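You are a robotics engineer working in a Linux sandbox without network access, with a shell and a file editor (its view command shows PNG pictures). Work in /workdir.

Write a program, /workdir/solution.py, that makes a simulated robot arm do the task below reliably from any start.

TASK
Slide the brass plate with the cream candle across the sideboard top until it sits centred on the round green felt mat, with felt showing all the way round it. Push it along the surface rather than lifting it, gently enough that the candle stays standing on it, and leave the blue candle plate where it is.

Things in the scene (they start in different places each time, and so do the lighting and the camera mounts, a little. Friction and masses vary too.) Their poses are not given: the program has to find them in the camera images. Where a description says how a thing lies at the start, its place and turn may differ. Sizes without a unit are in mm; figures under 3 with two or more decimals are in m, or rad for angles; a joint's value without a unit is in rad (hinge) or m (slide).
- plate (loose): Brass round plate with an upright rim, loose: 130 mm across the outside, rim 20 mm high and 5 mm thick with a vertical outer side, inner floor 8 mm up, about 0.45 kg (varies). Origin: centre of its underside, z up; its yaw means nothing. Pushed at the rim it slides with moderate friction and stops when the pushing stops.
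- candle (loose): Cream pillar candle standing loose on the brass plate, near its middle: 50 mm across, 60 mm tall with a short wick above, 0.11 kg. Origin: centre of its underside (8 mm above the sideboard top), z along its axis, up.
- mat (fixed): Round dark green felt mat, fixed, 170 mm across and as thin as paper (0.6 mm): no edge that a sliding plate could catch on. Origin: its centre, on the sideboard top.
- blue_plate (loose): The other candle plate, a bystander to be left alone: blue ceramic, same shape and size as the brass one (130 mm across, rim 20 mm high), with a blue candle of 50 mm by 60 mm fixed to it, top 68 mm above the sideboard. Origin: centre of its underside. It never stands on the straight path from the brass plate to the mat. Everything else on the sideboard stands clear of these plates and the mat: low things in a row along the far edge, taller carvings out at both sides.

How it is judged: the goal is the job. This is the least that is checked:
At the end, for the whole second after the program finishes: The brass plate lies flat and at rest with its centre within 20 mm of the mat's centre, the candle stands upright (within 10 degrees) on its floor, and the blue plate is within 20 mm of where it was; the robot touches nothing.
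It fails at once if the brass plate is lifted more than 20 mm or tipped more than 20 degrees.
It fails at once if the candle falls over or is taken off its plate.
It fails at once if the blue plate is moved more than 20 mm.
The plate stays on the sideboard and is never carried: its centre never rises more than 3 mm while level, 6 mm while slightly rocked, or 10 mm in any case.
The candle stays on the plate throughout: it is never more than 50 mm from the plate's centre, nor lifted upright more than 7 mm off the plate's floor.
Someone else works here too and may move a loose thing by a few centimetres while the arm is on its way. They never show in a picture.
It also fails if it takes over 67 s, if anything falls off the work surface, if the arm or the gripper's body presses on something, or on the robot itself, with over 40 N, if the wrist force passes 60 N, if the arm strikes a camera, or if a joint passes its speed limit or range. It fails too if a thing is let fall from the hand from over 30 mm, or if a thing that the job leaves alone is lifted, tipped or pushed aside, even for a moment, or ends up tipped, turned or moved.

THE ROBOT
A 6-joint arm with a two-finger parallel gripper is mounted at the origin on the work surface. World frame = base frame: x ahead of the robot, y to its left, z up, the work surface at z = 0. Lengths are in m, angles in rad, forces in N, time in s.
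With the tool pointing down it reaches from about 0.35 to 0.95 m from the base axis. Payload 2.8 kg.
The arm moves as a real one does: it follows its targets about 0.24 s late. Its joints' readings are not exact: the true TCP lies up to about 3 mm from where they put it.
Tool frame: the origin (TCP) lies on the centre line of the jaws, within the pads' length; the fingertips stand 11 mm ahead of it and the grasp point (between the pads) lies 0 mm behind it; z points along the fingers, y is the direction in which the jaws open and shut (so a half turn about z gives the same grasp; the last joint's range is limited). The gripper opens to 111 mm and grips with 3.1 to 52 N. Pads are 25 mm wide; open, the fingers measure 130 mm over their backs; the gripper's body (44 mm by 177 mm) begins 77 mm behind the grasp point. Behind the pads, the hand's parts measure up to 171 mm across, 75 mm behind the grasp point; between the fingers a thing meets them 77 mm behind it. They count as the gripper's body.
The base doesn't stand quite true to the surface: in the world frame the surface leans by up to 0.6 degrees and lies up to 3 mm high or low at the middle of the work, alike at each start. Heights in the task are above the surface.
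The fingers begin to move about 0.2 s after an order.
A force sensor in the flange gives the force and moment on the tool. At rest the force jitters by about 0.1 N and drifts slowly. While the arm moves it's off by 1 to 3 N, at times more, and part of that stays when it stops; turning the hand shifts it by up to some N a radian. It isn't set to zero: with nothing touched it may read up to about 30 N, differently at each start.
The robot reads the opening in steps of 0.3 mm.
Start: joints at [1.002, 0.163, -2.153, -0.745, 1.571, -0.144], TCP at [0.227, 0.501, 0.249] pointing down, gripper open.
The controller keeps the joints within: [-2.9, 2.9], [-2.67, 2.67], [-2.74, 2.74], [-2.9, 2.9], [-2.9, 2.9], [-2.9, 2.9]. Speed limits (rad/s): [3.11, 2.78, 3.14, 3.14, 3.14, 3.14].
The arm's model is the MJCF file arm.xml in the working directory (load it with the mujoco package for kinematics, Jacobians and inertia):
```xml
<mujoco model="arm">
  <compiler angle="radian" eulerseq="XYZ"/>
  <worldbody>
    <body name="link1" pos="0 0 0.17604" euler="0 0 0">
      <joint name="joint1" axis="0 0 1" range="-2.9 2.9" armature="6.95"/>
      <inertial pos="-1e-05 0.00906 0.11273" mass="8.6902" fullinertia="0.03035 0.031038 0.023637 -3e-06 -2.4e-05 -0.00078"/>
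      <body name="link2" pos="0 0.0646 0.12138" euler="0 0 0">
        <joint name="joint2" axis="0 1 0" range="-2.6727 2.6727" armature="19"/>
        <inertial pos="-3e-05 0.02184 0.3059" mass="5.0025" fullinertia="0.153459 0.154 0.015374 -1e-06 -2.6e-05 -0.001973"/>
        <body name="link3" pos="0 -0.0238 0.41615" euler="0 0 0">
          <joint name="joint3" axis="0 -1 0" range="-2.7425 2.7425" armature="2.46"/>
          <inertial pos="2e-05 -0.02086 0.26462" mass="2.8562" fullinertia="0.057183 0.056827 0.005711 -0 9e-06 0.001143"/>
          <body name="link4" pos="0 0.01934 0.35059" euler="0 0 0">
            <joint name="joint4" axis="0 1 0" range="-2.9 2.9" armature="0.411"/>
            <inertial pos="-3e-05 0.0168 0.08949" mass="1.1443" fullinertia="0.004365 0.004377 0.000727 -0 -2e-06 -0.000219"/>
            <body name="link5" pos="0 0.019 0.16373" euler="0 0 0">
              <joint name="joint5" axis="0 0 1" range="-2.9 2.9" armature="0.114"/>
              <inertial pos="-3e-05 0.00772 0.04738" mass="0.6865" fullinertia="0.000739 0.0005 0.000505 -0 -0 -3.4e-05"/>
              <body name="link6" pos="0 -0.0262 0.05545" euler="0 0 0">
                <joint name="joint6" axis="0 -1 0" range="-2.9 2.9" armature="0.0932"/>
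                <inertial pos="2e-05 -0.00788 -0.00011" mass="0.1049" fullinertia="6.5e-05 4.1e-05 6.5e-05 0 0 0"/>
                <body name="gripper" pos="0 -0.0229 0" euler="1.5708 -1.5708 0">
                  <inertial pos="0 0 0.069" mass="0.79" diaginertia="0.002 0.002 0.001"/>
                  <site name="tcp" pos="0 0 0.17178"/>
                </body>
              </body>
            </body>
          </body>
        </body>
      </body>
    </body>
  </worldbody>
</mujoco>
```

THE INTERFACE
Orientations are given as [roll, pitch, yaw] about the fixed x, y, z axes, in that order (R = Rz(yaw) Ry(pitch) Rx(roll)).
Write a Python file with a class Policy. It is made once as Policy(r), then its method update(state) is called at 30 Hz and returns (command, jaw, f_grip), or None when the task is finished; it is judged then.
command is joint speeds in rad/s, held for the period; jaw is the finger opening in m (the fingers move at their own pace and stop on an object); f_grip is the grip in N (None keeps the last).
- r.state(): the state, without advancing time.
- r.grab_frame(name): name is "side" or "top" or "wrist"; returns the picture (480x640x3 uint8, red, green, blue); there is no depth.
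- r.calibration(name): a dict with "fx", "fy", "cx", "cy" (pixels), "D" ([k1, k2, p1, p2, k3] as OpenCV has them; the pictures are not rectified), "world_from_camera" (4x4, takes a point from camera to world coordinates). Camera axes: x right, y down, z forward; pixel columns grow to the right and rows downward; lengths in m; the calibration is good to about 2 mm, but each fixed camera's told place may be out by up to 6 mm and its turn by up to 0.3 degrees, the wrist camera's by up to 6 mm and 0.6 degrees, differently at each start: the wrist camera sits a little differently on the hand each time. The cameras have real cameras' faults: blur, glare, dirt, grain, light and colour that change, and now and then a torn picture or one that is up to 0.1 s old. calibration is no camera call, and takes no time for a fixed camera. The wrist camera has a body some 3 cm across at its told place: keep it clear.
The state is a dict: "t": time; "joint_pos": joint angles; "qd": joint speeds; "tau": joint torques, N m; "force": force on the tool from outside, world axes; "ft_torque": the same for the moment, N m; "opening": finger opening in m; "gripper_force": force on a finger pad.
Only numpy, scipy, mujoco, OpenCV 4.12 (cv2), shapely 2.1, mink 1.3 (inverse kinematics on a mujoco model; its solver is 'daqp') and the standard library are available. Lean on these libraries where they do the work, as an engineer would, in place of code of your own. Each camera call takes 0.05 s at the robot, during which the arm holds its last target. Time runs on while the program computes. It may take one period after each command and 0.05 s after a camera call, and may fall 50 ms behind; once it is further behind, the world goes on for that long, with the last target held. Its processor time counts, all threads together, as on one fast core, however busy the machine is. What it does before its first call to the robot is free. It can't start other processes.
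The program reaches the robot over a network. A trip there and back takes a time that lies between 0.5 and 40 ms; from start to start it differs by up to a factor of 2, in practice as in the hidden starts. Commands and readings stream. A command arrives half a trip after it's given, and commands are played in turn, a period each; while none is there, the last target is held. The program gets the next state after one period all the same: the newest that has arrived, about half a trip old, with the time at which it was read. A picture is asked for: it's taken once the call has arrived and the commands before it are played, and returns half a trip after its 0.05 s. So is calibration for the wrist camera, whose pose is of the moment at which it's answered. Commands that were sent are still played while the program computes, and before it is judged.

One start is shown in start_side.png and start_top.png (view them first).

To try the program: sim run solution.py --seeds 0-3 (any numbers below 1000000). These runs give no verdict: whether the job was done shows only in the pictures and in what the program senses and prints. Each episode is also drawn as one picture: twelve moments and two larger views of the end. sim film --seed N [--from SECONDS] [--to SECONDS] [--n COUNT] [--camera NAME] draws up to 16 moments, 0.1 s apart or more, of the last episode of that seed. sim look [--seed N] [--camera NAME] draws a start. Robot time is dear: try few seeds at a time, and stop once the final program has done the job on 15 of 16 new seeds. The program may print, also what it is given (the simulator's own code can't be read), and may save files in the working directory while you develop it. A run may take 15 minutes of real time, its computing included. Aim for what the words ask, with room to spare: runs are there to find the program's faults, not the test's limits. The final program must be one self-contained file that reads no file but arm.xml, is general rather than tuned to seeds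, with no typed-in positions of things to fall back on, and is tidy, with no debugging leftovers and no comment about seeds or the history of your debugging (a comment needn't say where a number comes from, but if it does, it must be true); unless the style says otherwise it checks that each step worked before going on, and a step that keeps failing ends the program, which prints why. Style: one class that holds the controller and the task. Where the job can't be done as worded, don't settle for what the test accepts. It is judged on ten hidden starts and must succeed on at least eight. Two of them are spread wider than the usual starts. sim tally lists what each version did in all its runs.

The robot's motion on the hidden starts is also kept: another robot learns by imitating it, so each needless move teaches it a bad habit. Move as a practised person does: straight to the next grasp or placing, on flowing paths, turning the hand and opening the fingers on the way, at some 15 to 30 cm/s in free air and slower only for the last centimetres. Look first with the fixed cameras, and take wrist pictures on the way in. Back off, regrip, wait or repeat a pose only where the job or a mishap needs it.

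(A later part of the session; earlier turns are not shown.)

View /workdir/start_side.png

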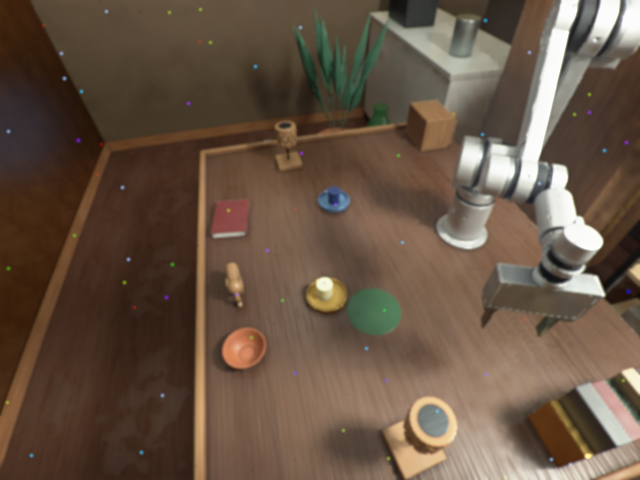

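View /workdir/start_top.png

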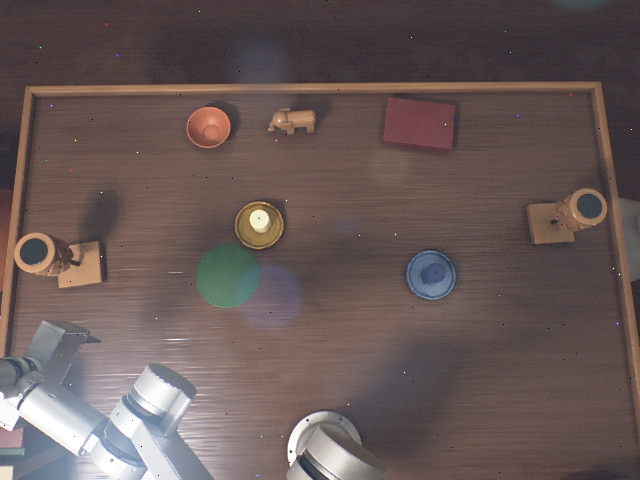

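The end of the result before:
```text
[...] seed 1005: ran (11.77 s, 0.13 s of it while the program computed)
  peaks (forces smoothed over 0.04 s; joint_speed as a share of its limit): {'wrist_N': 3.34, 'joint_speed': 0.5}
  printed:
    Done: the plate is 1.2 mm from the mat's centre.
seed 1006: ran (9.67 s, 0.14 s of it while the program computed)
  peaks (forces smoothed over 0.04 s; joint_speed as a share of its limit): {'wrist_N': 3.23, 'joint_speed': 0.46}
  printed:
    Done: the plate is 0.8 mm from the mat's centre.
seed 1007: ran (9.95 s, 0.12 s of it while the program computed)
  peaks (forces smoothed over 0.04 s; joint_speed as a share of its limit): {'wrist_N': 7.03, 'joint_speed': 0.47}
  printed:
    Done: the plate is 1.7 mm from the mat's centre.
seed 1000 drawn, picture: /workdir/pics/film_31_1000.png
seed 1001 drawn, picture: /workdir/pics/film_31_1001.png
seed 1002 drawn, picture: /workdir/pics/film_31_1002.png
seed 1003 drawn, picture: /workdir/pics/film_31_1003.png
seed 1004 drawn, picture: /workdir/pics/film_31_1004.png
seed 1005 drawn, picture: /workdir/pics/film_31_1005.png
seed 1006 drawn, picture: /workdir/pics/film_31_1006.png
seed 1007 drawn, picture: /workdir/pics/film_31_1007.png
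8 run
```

```bash
cd /workdir; sim run solution.py --seeds 1008-1015 | grep -v drawn; python - <<'E'
import cv2,glob,numpy as np
for k in range(2):
    I=[]
    for s in range(1000+8*k,1008+8*k):
        f=cv2.imread(glob.glob(f'pics/film_*_{s}.png')[0]);a=cv2.resize(f[:225,:300],(400,300));b=cv2.resize(f[450:675,900:],(400,300))
        t=np.hstack([cv2.resize(np.vstack([a,b]),(240,360),interpolation=cv2.INTER_AREA),cv2.resize(f[675:],(960,360),interpolation=cv2.INTER_AREA)]);cv2.putText(t,str(s),(250,50),0,1,(0,255,255),2);I.append(t)
    cv2.imwrite(f'm{k}.png',np.vstack([np.hstack(I[i:i+2]) for i in range(0,8,2)]))
E
```

View /workdir/m0.png

View /workdir/m1.png

```text
seed 1008: ran (11.35 s, 0.14 s of it while the program computed)
  peaks (forces smoothed over 0.04 s; joint_speed as a share of its limit): {'wrist_N': 4.73, 'joint_speed': 0.51}
  printed:
    Done: the plate is 1.1 mm from the mat's centre.
seed 1009: ran (13.2 s, 0.14 s of it while the program computed)
  peaks (forces smoothed over 0.04 s; joint_speed as a share of its limit): {'wrist_N': 6.52, 'joint_speed': 0.3}
  printed:
    Done: the plate is 0.7 mm from the mat's centre.
seed 1010: ran (10.98 s, 0.13 s of it while the program computed)
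  peaks (forces smoothed over 0.04 s; joint_speed as a share of its limit): {'wrist_N': 2.44, 'joint_speed': 0.51}
  printed:
    Done: the plate is 0.8 mm from the mat's centre.
seed 1011: ran (12.72 s, 0.13 s of it while the program computed)
  peaks (forces smoothed over 0.04 s; joint_speed as a share of its limit): {'wrist_N': 7.43, 'joint_speed': 0.25}
  printed:
    Done: the plate is 2.2 mm from the mat's centre.
seed 1012: ran (11.35 s, 0.12 s of it while the program computed)
  peaks (forces smoothed over 0.04 s; joint_speed as a share of its limit): {'wrist_N': 1.8, 'joint_speed': 0.47}
  printed:
    Done: the plate is 1.2 mm from the mat's centre.
seed 1013: ran (11.65 s, 0.13 s of it while the program computed)
  peaks (forces smoothed over 0.04 s; joint_speed as a share of its limit): {'wrist_N': 4.55, 'joint_speed': 0.3}
  printed:
    Done: the plate is 0.5 mm from the mat's centre.
seed 1014: ran (11.7 s, 0.12 s of it while the program computed)
  peaks (forces smoothed over 0.04 s; joint_speed as a share of its limit): {'wrist_N': 10.4, 'joint_speed': 0.23}
  printed:
    Done: the plate is 3.5 mm from the mat's centre.
seed 1015: ran (10.46 s, 0.15 s of it while the program computed)
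  peaks (forces smoothed over 0.04 s; joint_speed as a share of its limit): {'wrist_N': 7.78, 'joint_speed': 0.48}
  printed:
    Done: the plate is 1.5 mm from the mat's centre.
8 run
```

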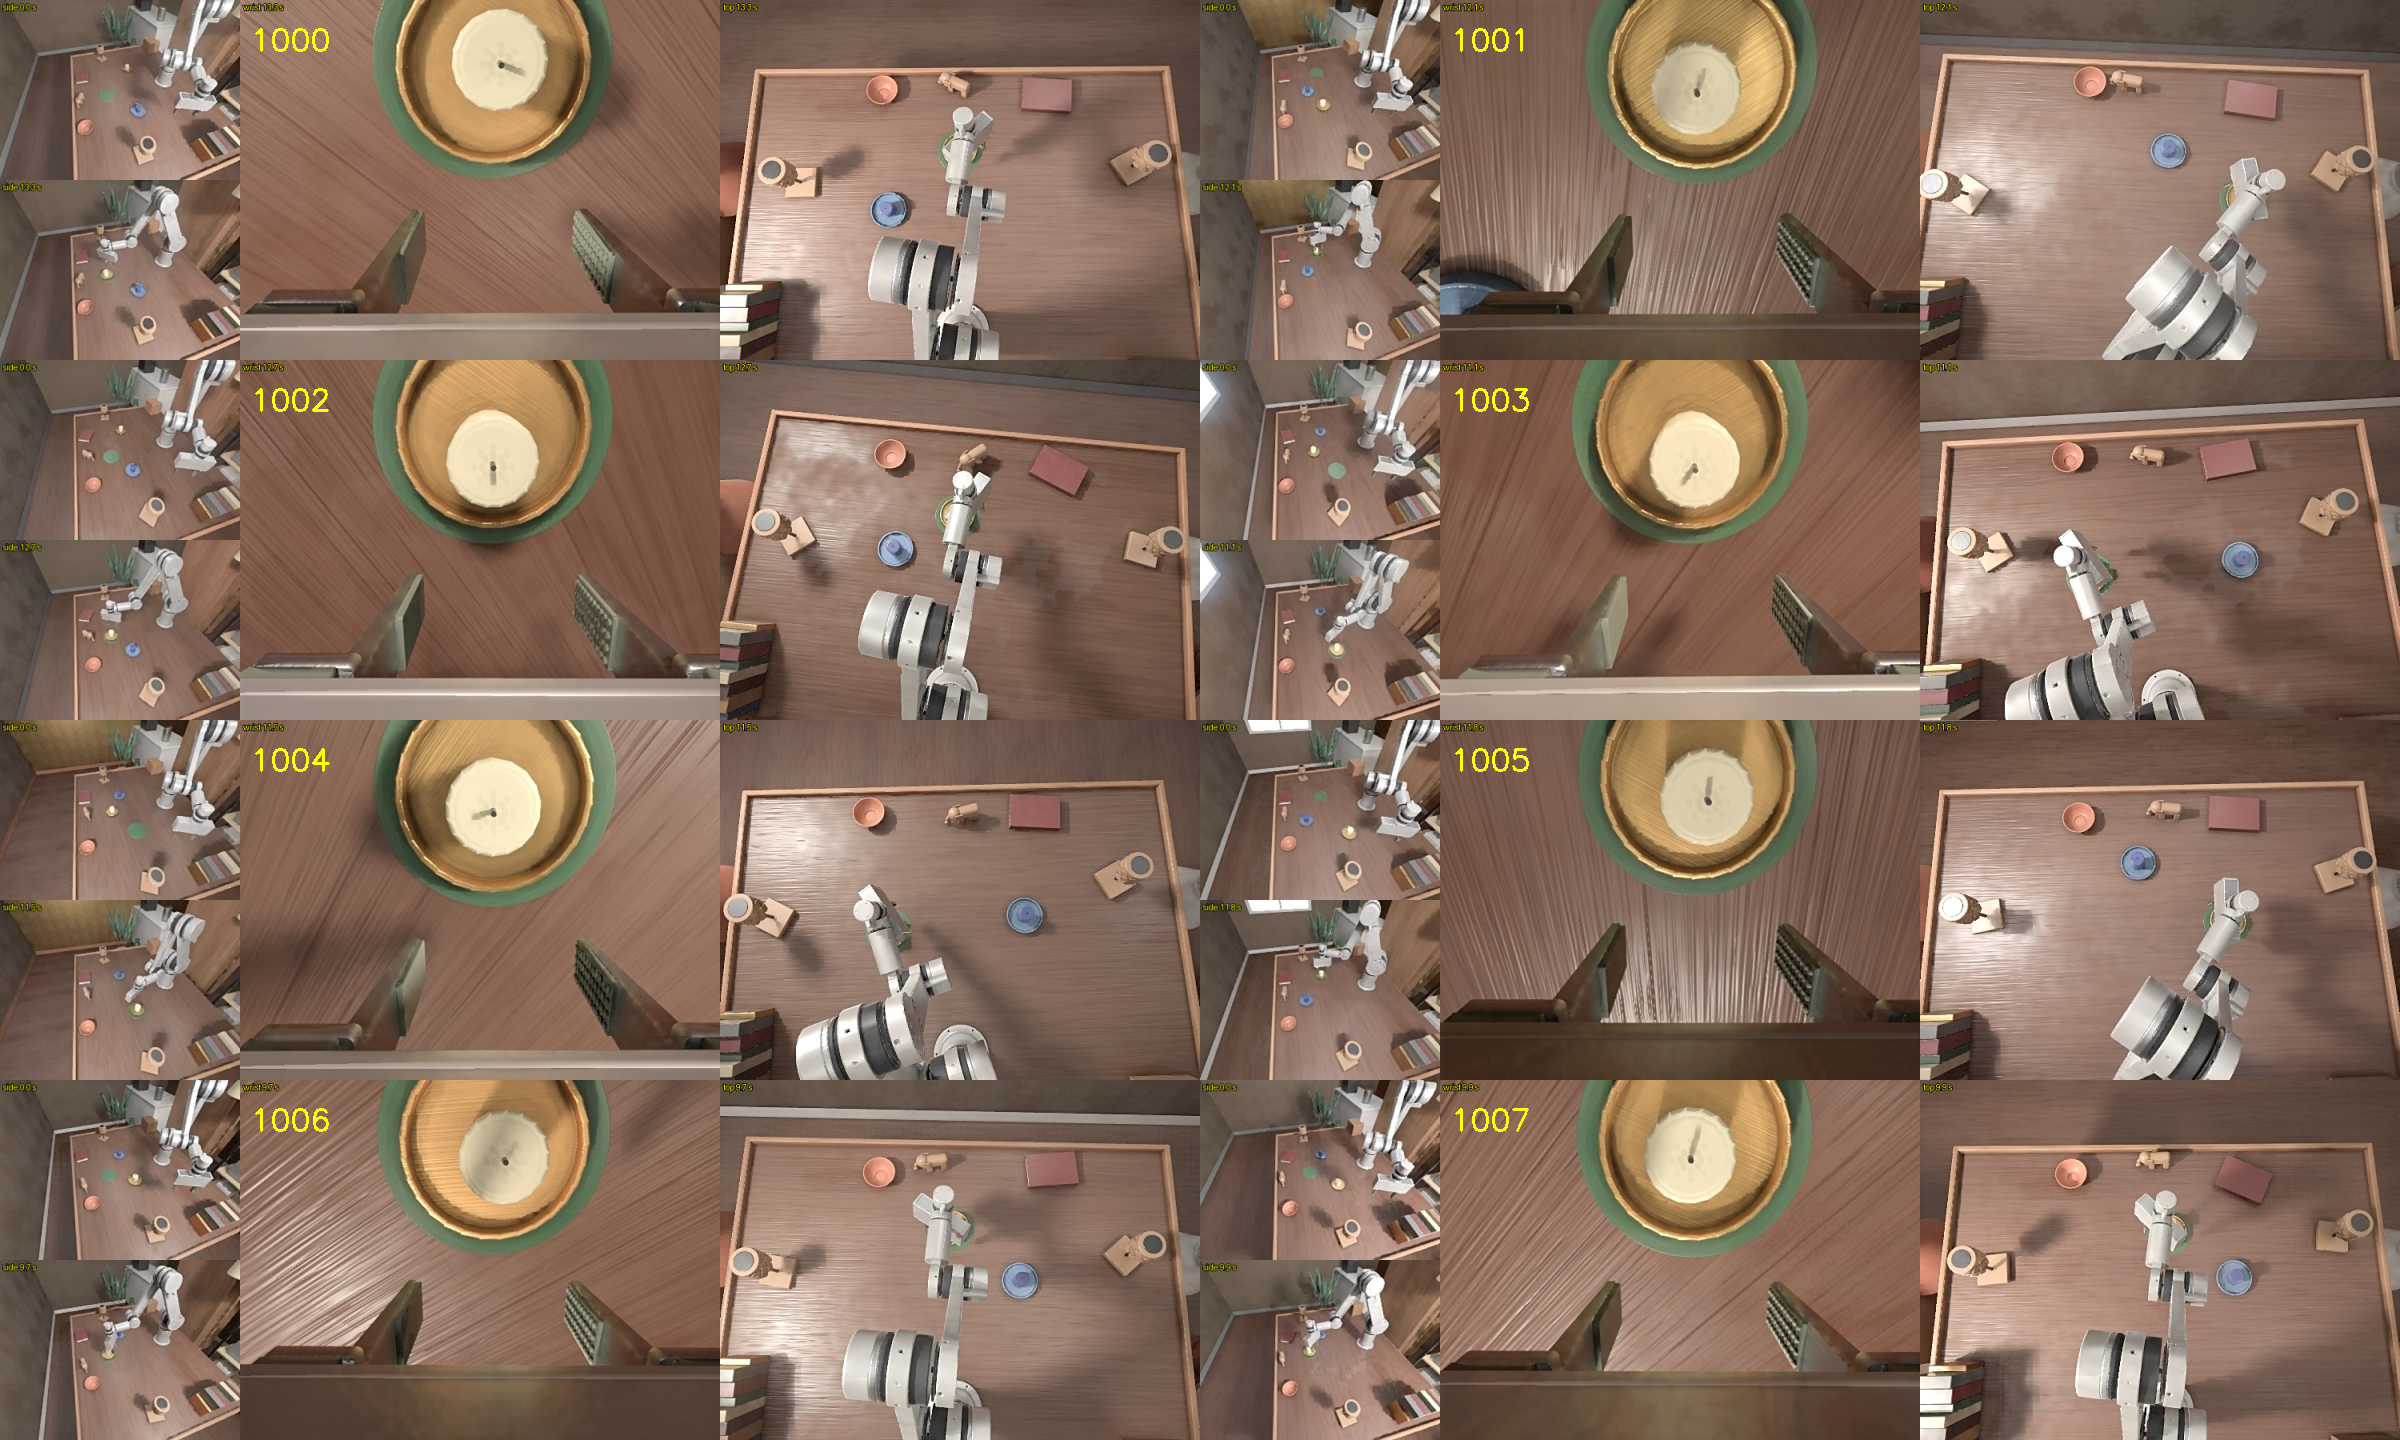

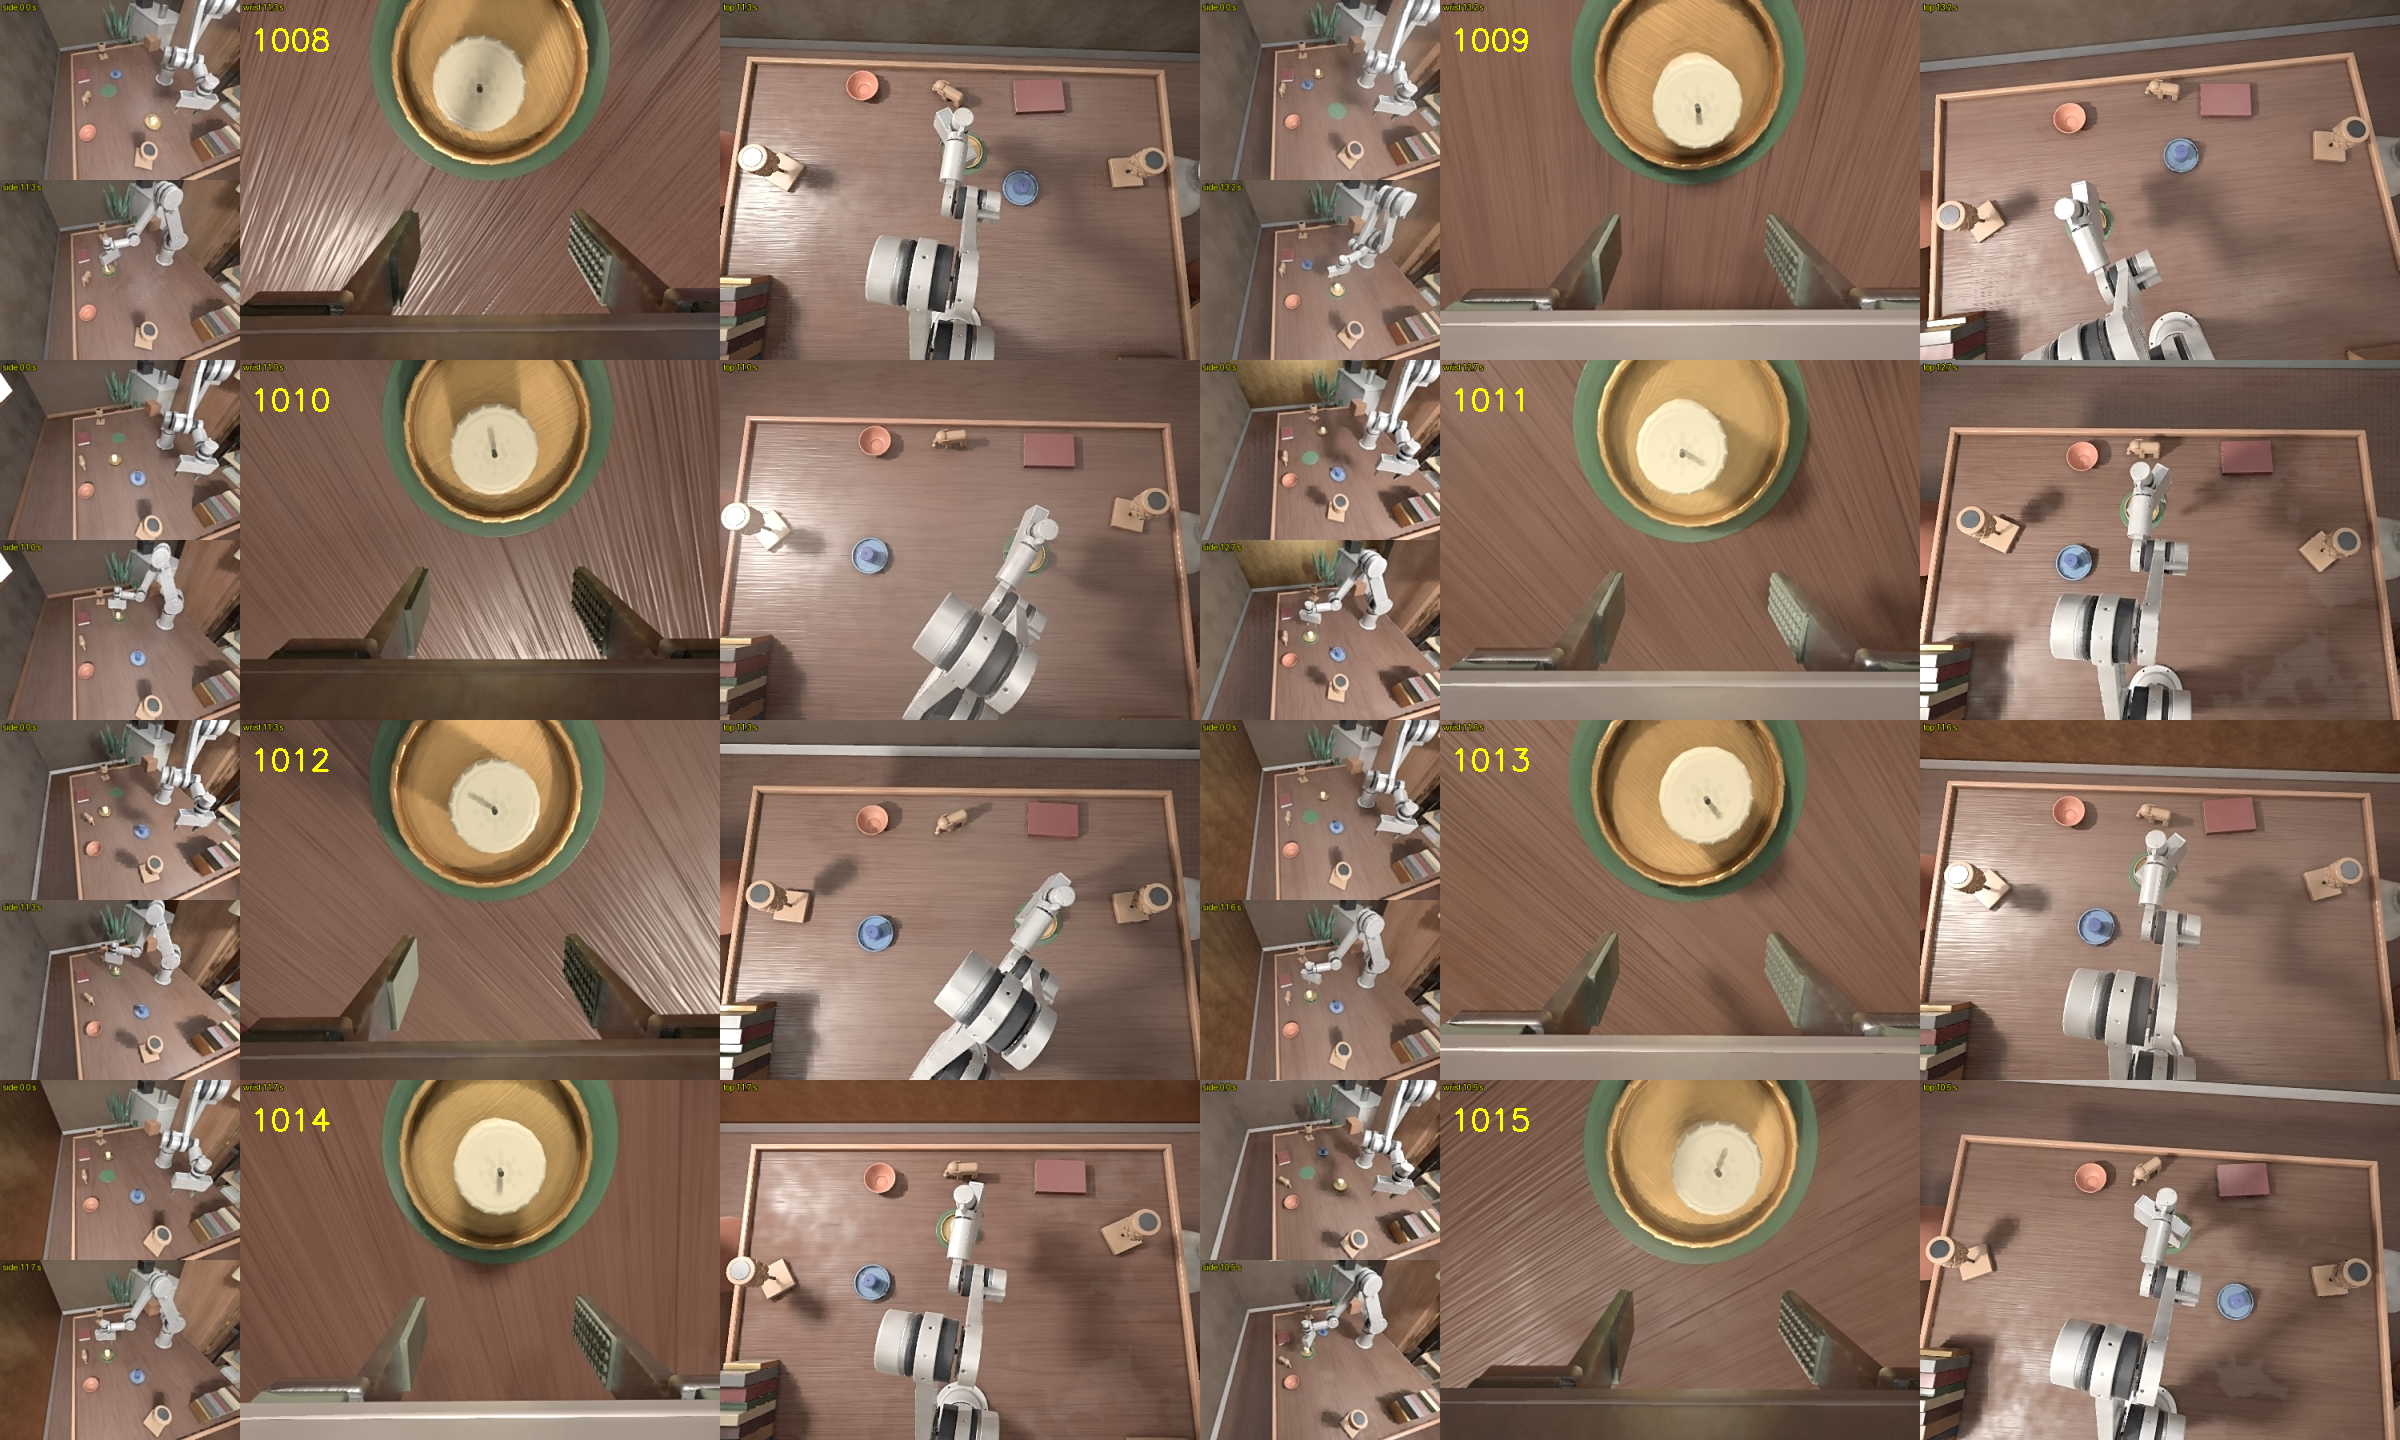

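```bash
cd /workdir; for s in $(seq 1000 1015); do p=$(sim film --seed $s --n 2 --camera top | cut -d' ' -f2); cp $p looks/ba$s.png; done; python - <<'E'
import cv2,numpy as np
I=[]
for s in range(1000,1016):
    f=cv2.imread(f'looks/ba{s}.png',0);h,w=f.shape
    if s==1000:print(f.shape)
    k=round(h*4/3);a,b=f[:,:k],f[:,k:2*k];I.append(cv2.resize(np.dstack([b,b,a]),(480,360)))
cv2.imwrite('m.png',np.vstack([np.hstack(I[i:i+4]) for i in range(0,16,4)]))
E
cp $(sim film --seed 1014 --from 3.2 --to 10.5 --n 16 --camera wrist | cut -d' ' -f2) m0.png; sim tally
```

View /workdir/m.png

View /workdir/m0.png

```text
(450, 1200)
version 1, probe.py: 11 runs, on seeds 0-3,5-9,11-12; peak wrist force 0 N, highest fall 0 mm, largest shift of a thing to be left alone 0 mm
version 2, dev.py: 1 runs, on seeds 3; peak wrist force 4 N, highest fall 0 mm, largest shift of a thing to be left alone 0 mm
version 3, probe2.py: 1 runs, on seeds 3; peak wrist force 46 N, highest fall 0 mm, largest shift of a thing to be left alone 0 mm
version 4, dev.py: 4 runs, on seeds 7,9,11,122; peak wrist force 58 N, highest fall 0 mm, largest shift of a thing to be left alone 0 mm
version 5, dev.py: 4 runs, on seeds 9,19,23,62; peak wrist force 6 N, highest fall 0 mm, largest shift of a thing to be left alone 0 mm
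version 6, dev.py: 2 runs, on seeds 2,5; peak wrist force 6 N, highest fall 0 mm, largest shift of a thing to be left alone 0 mm
version 7, solution.py as it stands: 16 runs, on seeds 1000-1015; peak wrist force 10 N, highest fall 0 mm, largest shift of a thing to be left alone 0 mm
```

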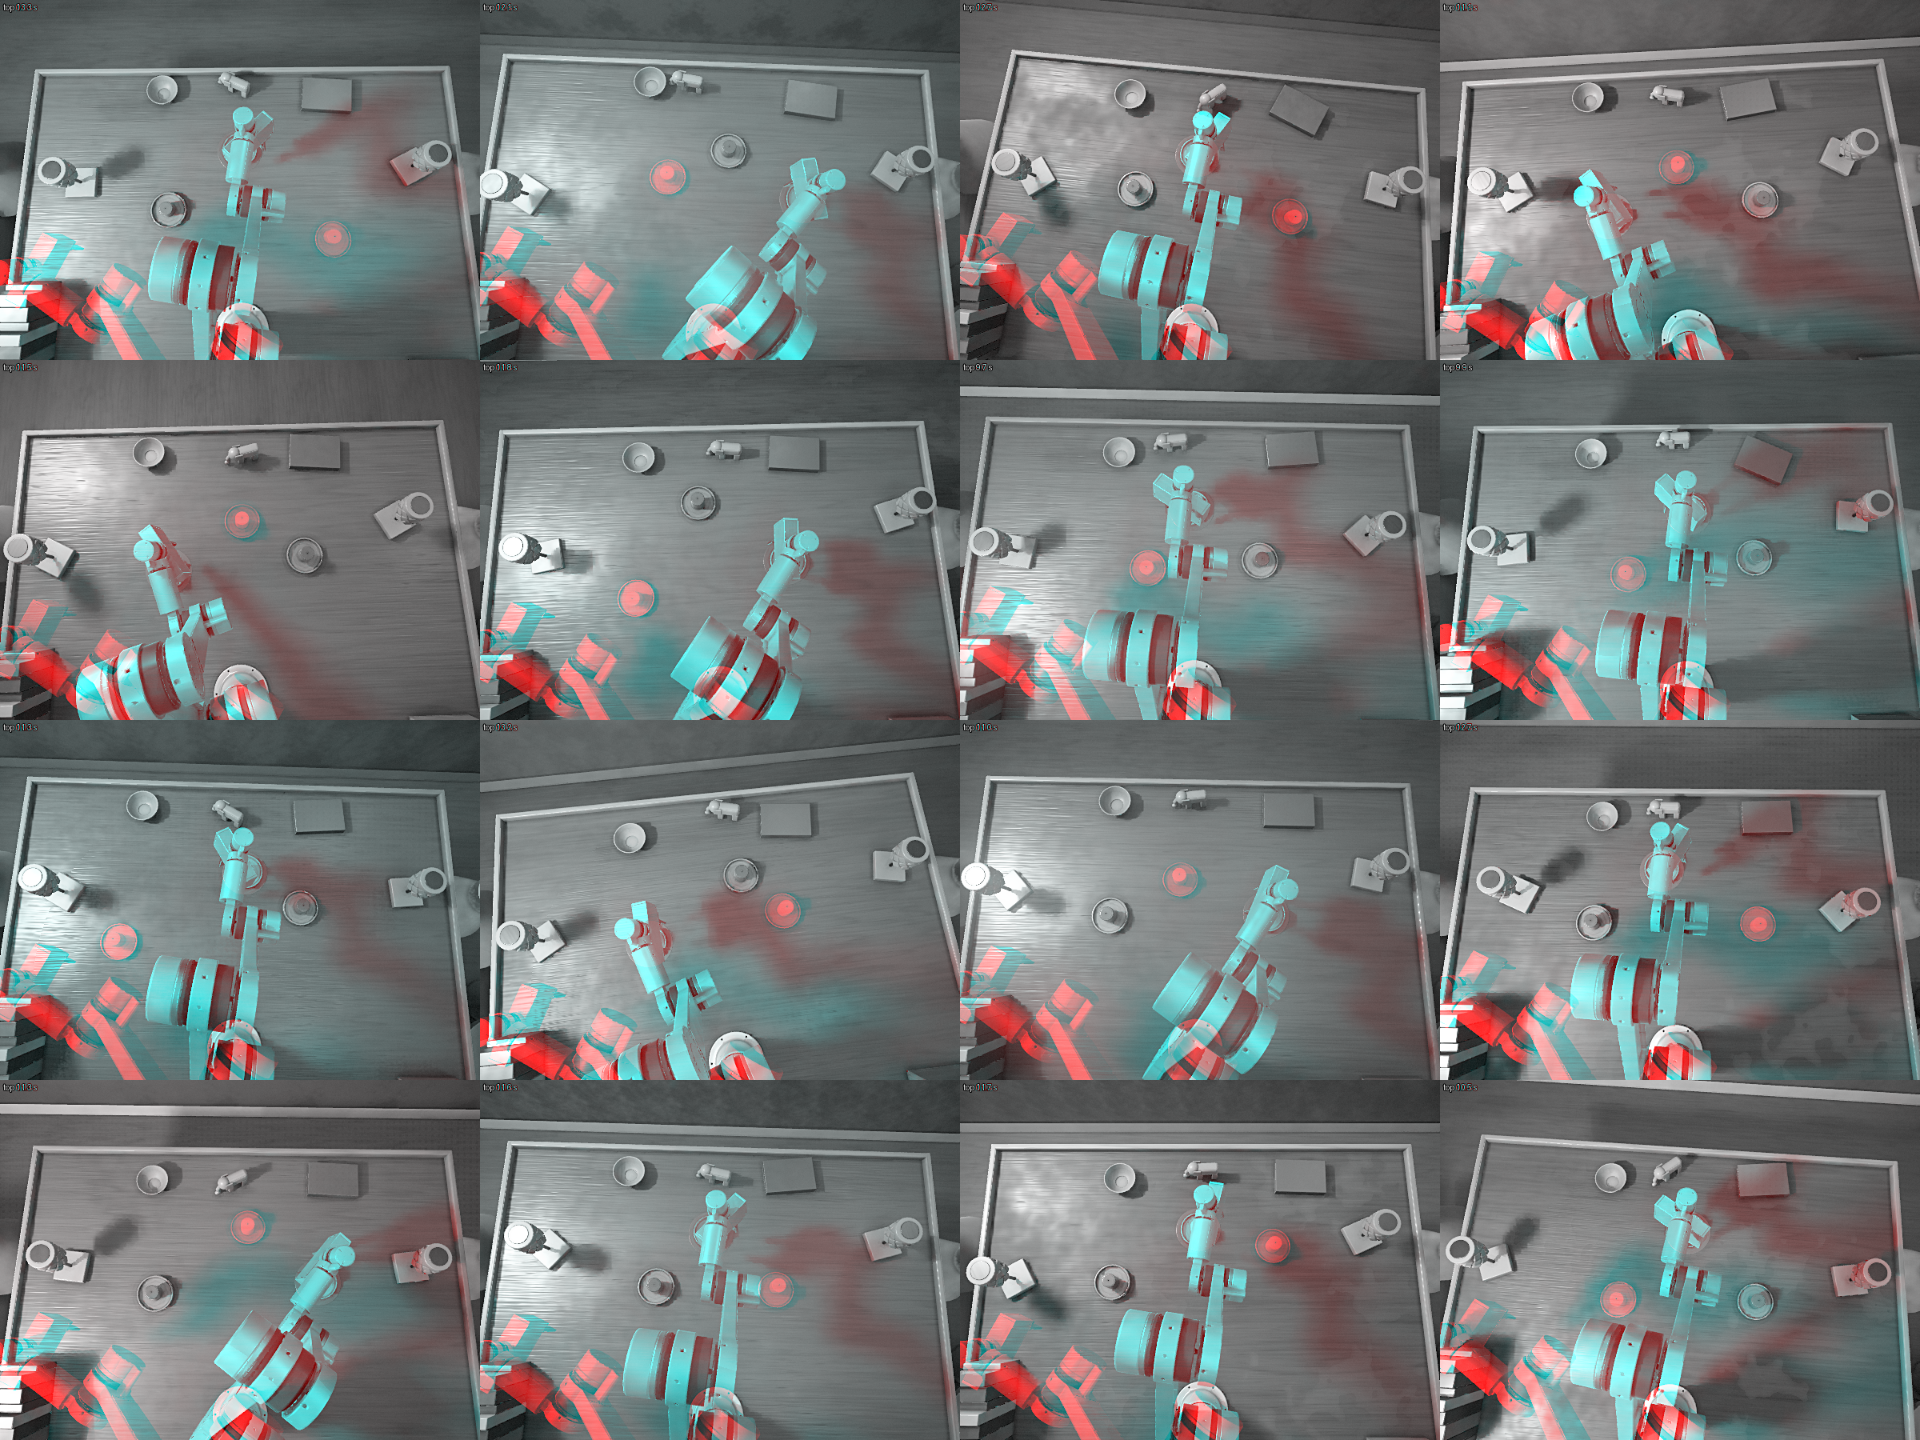

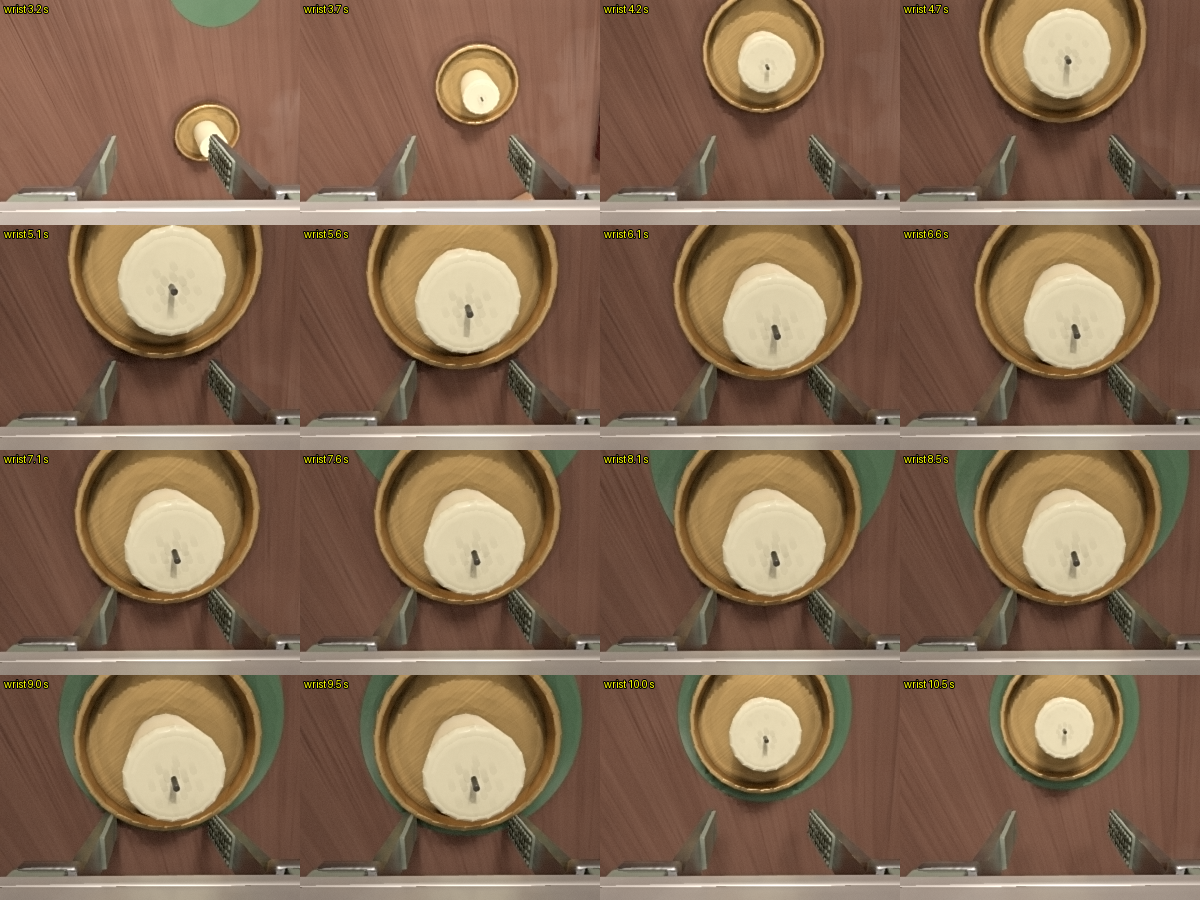

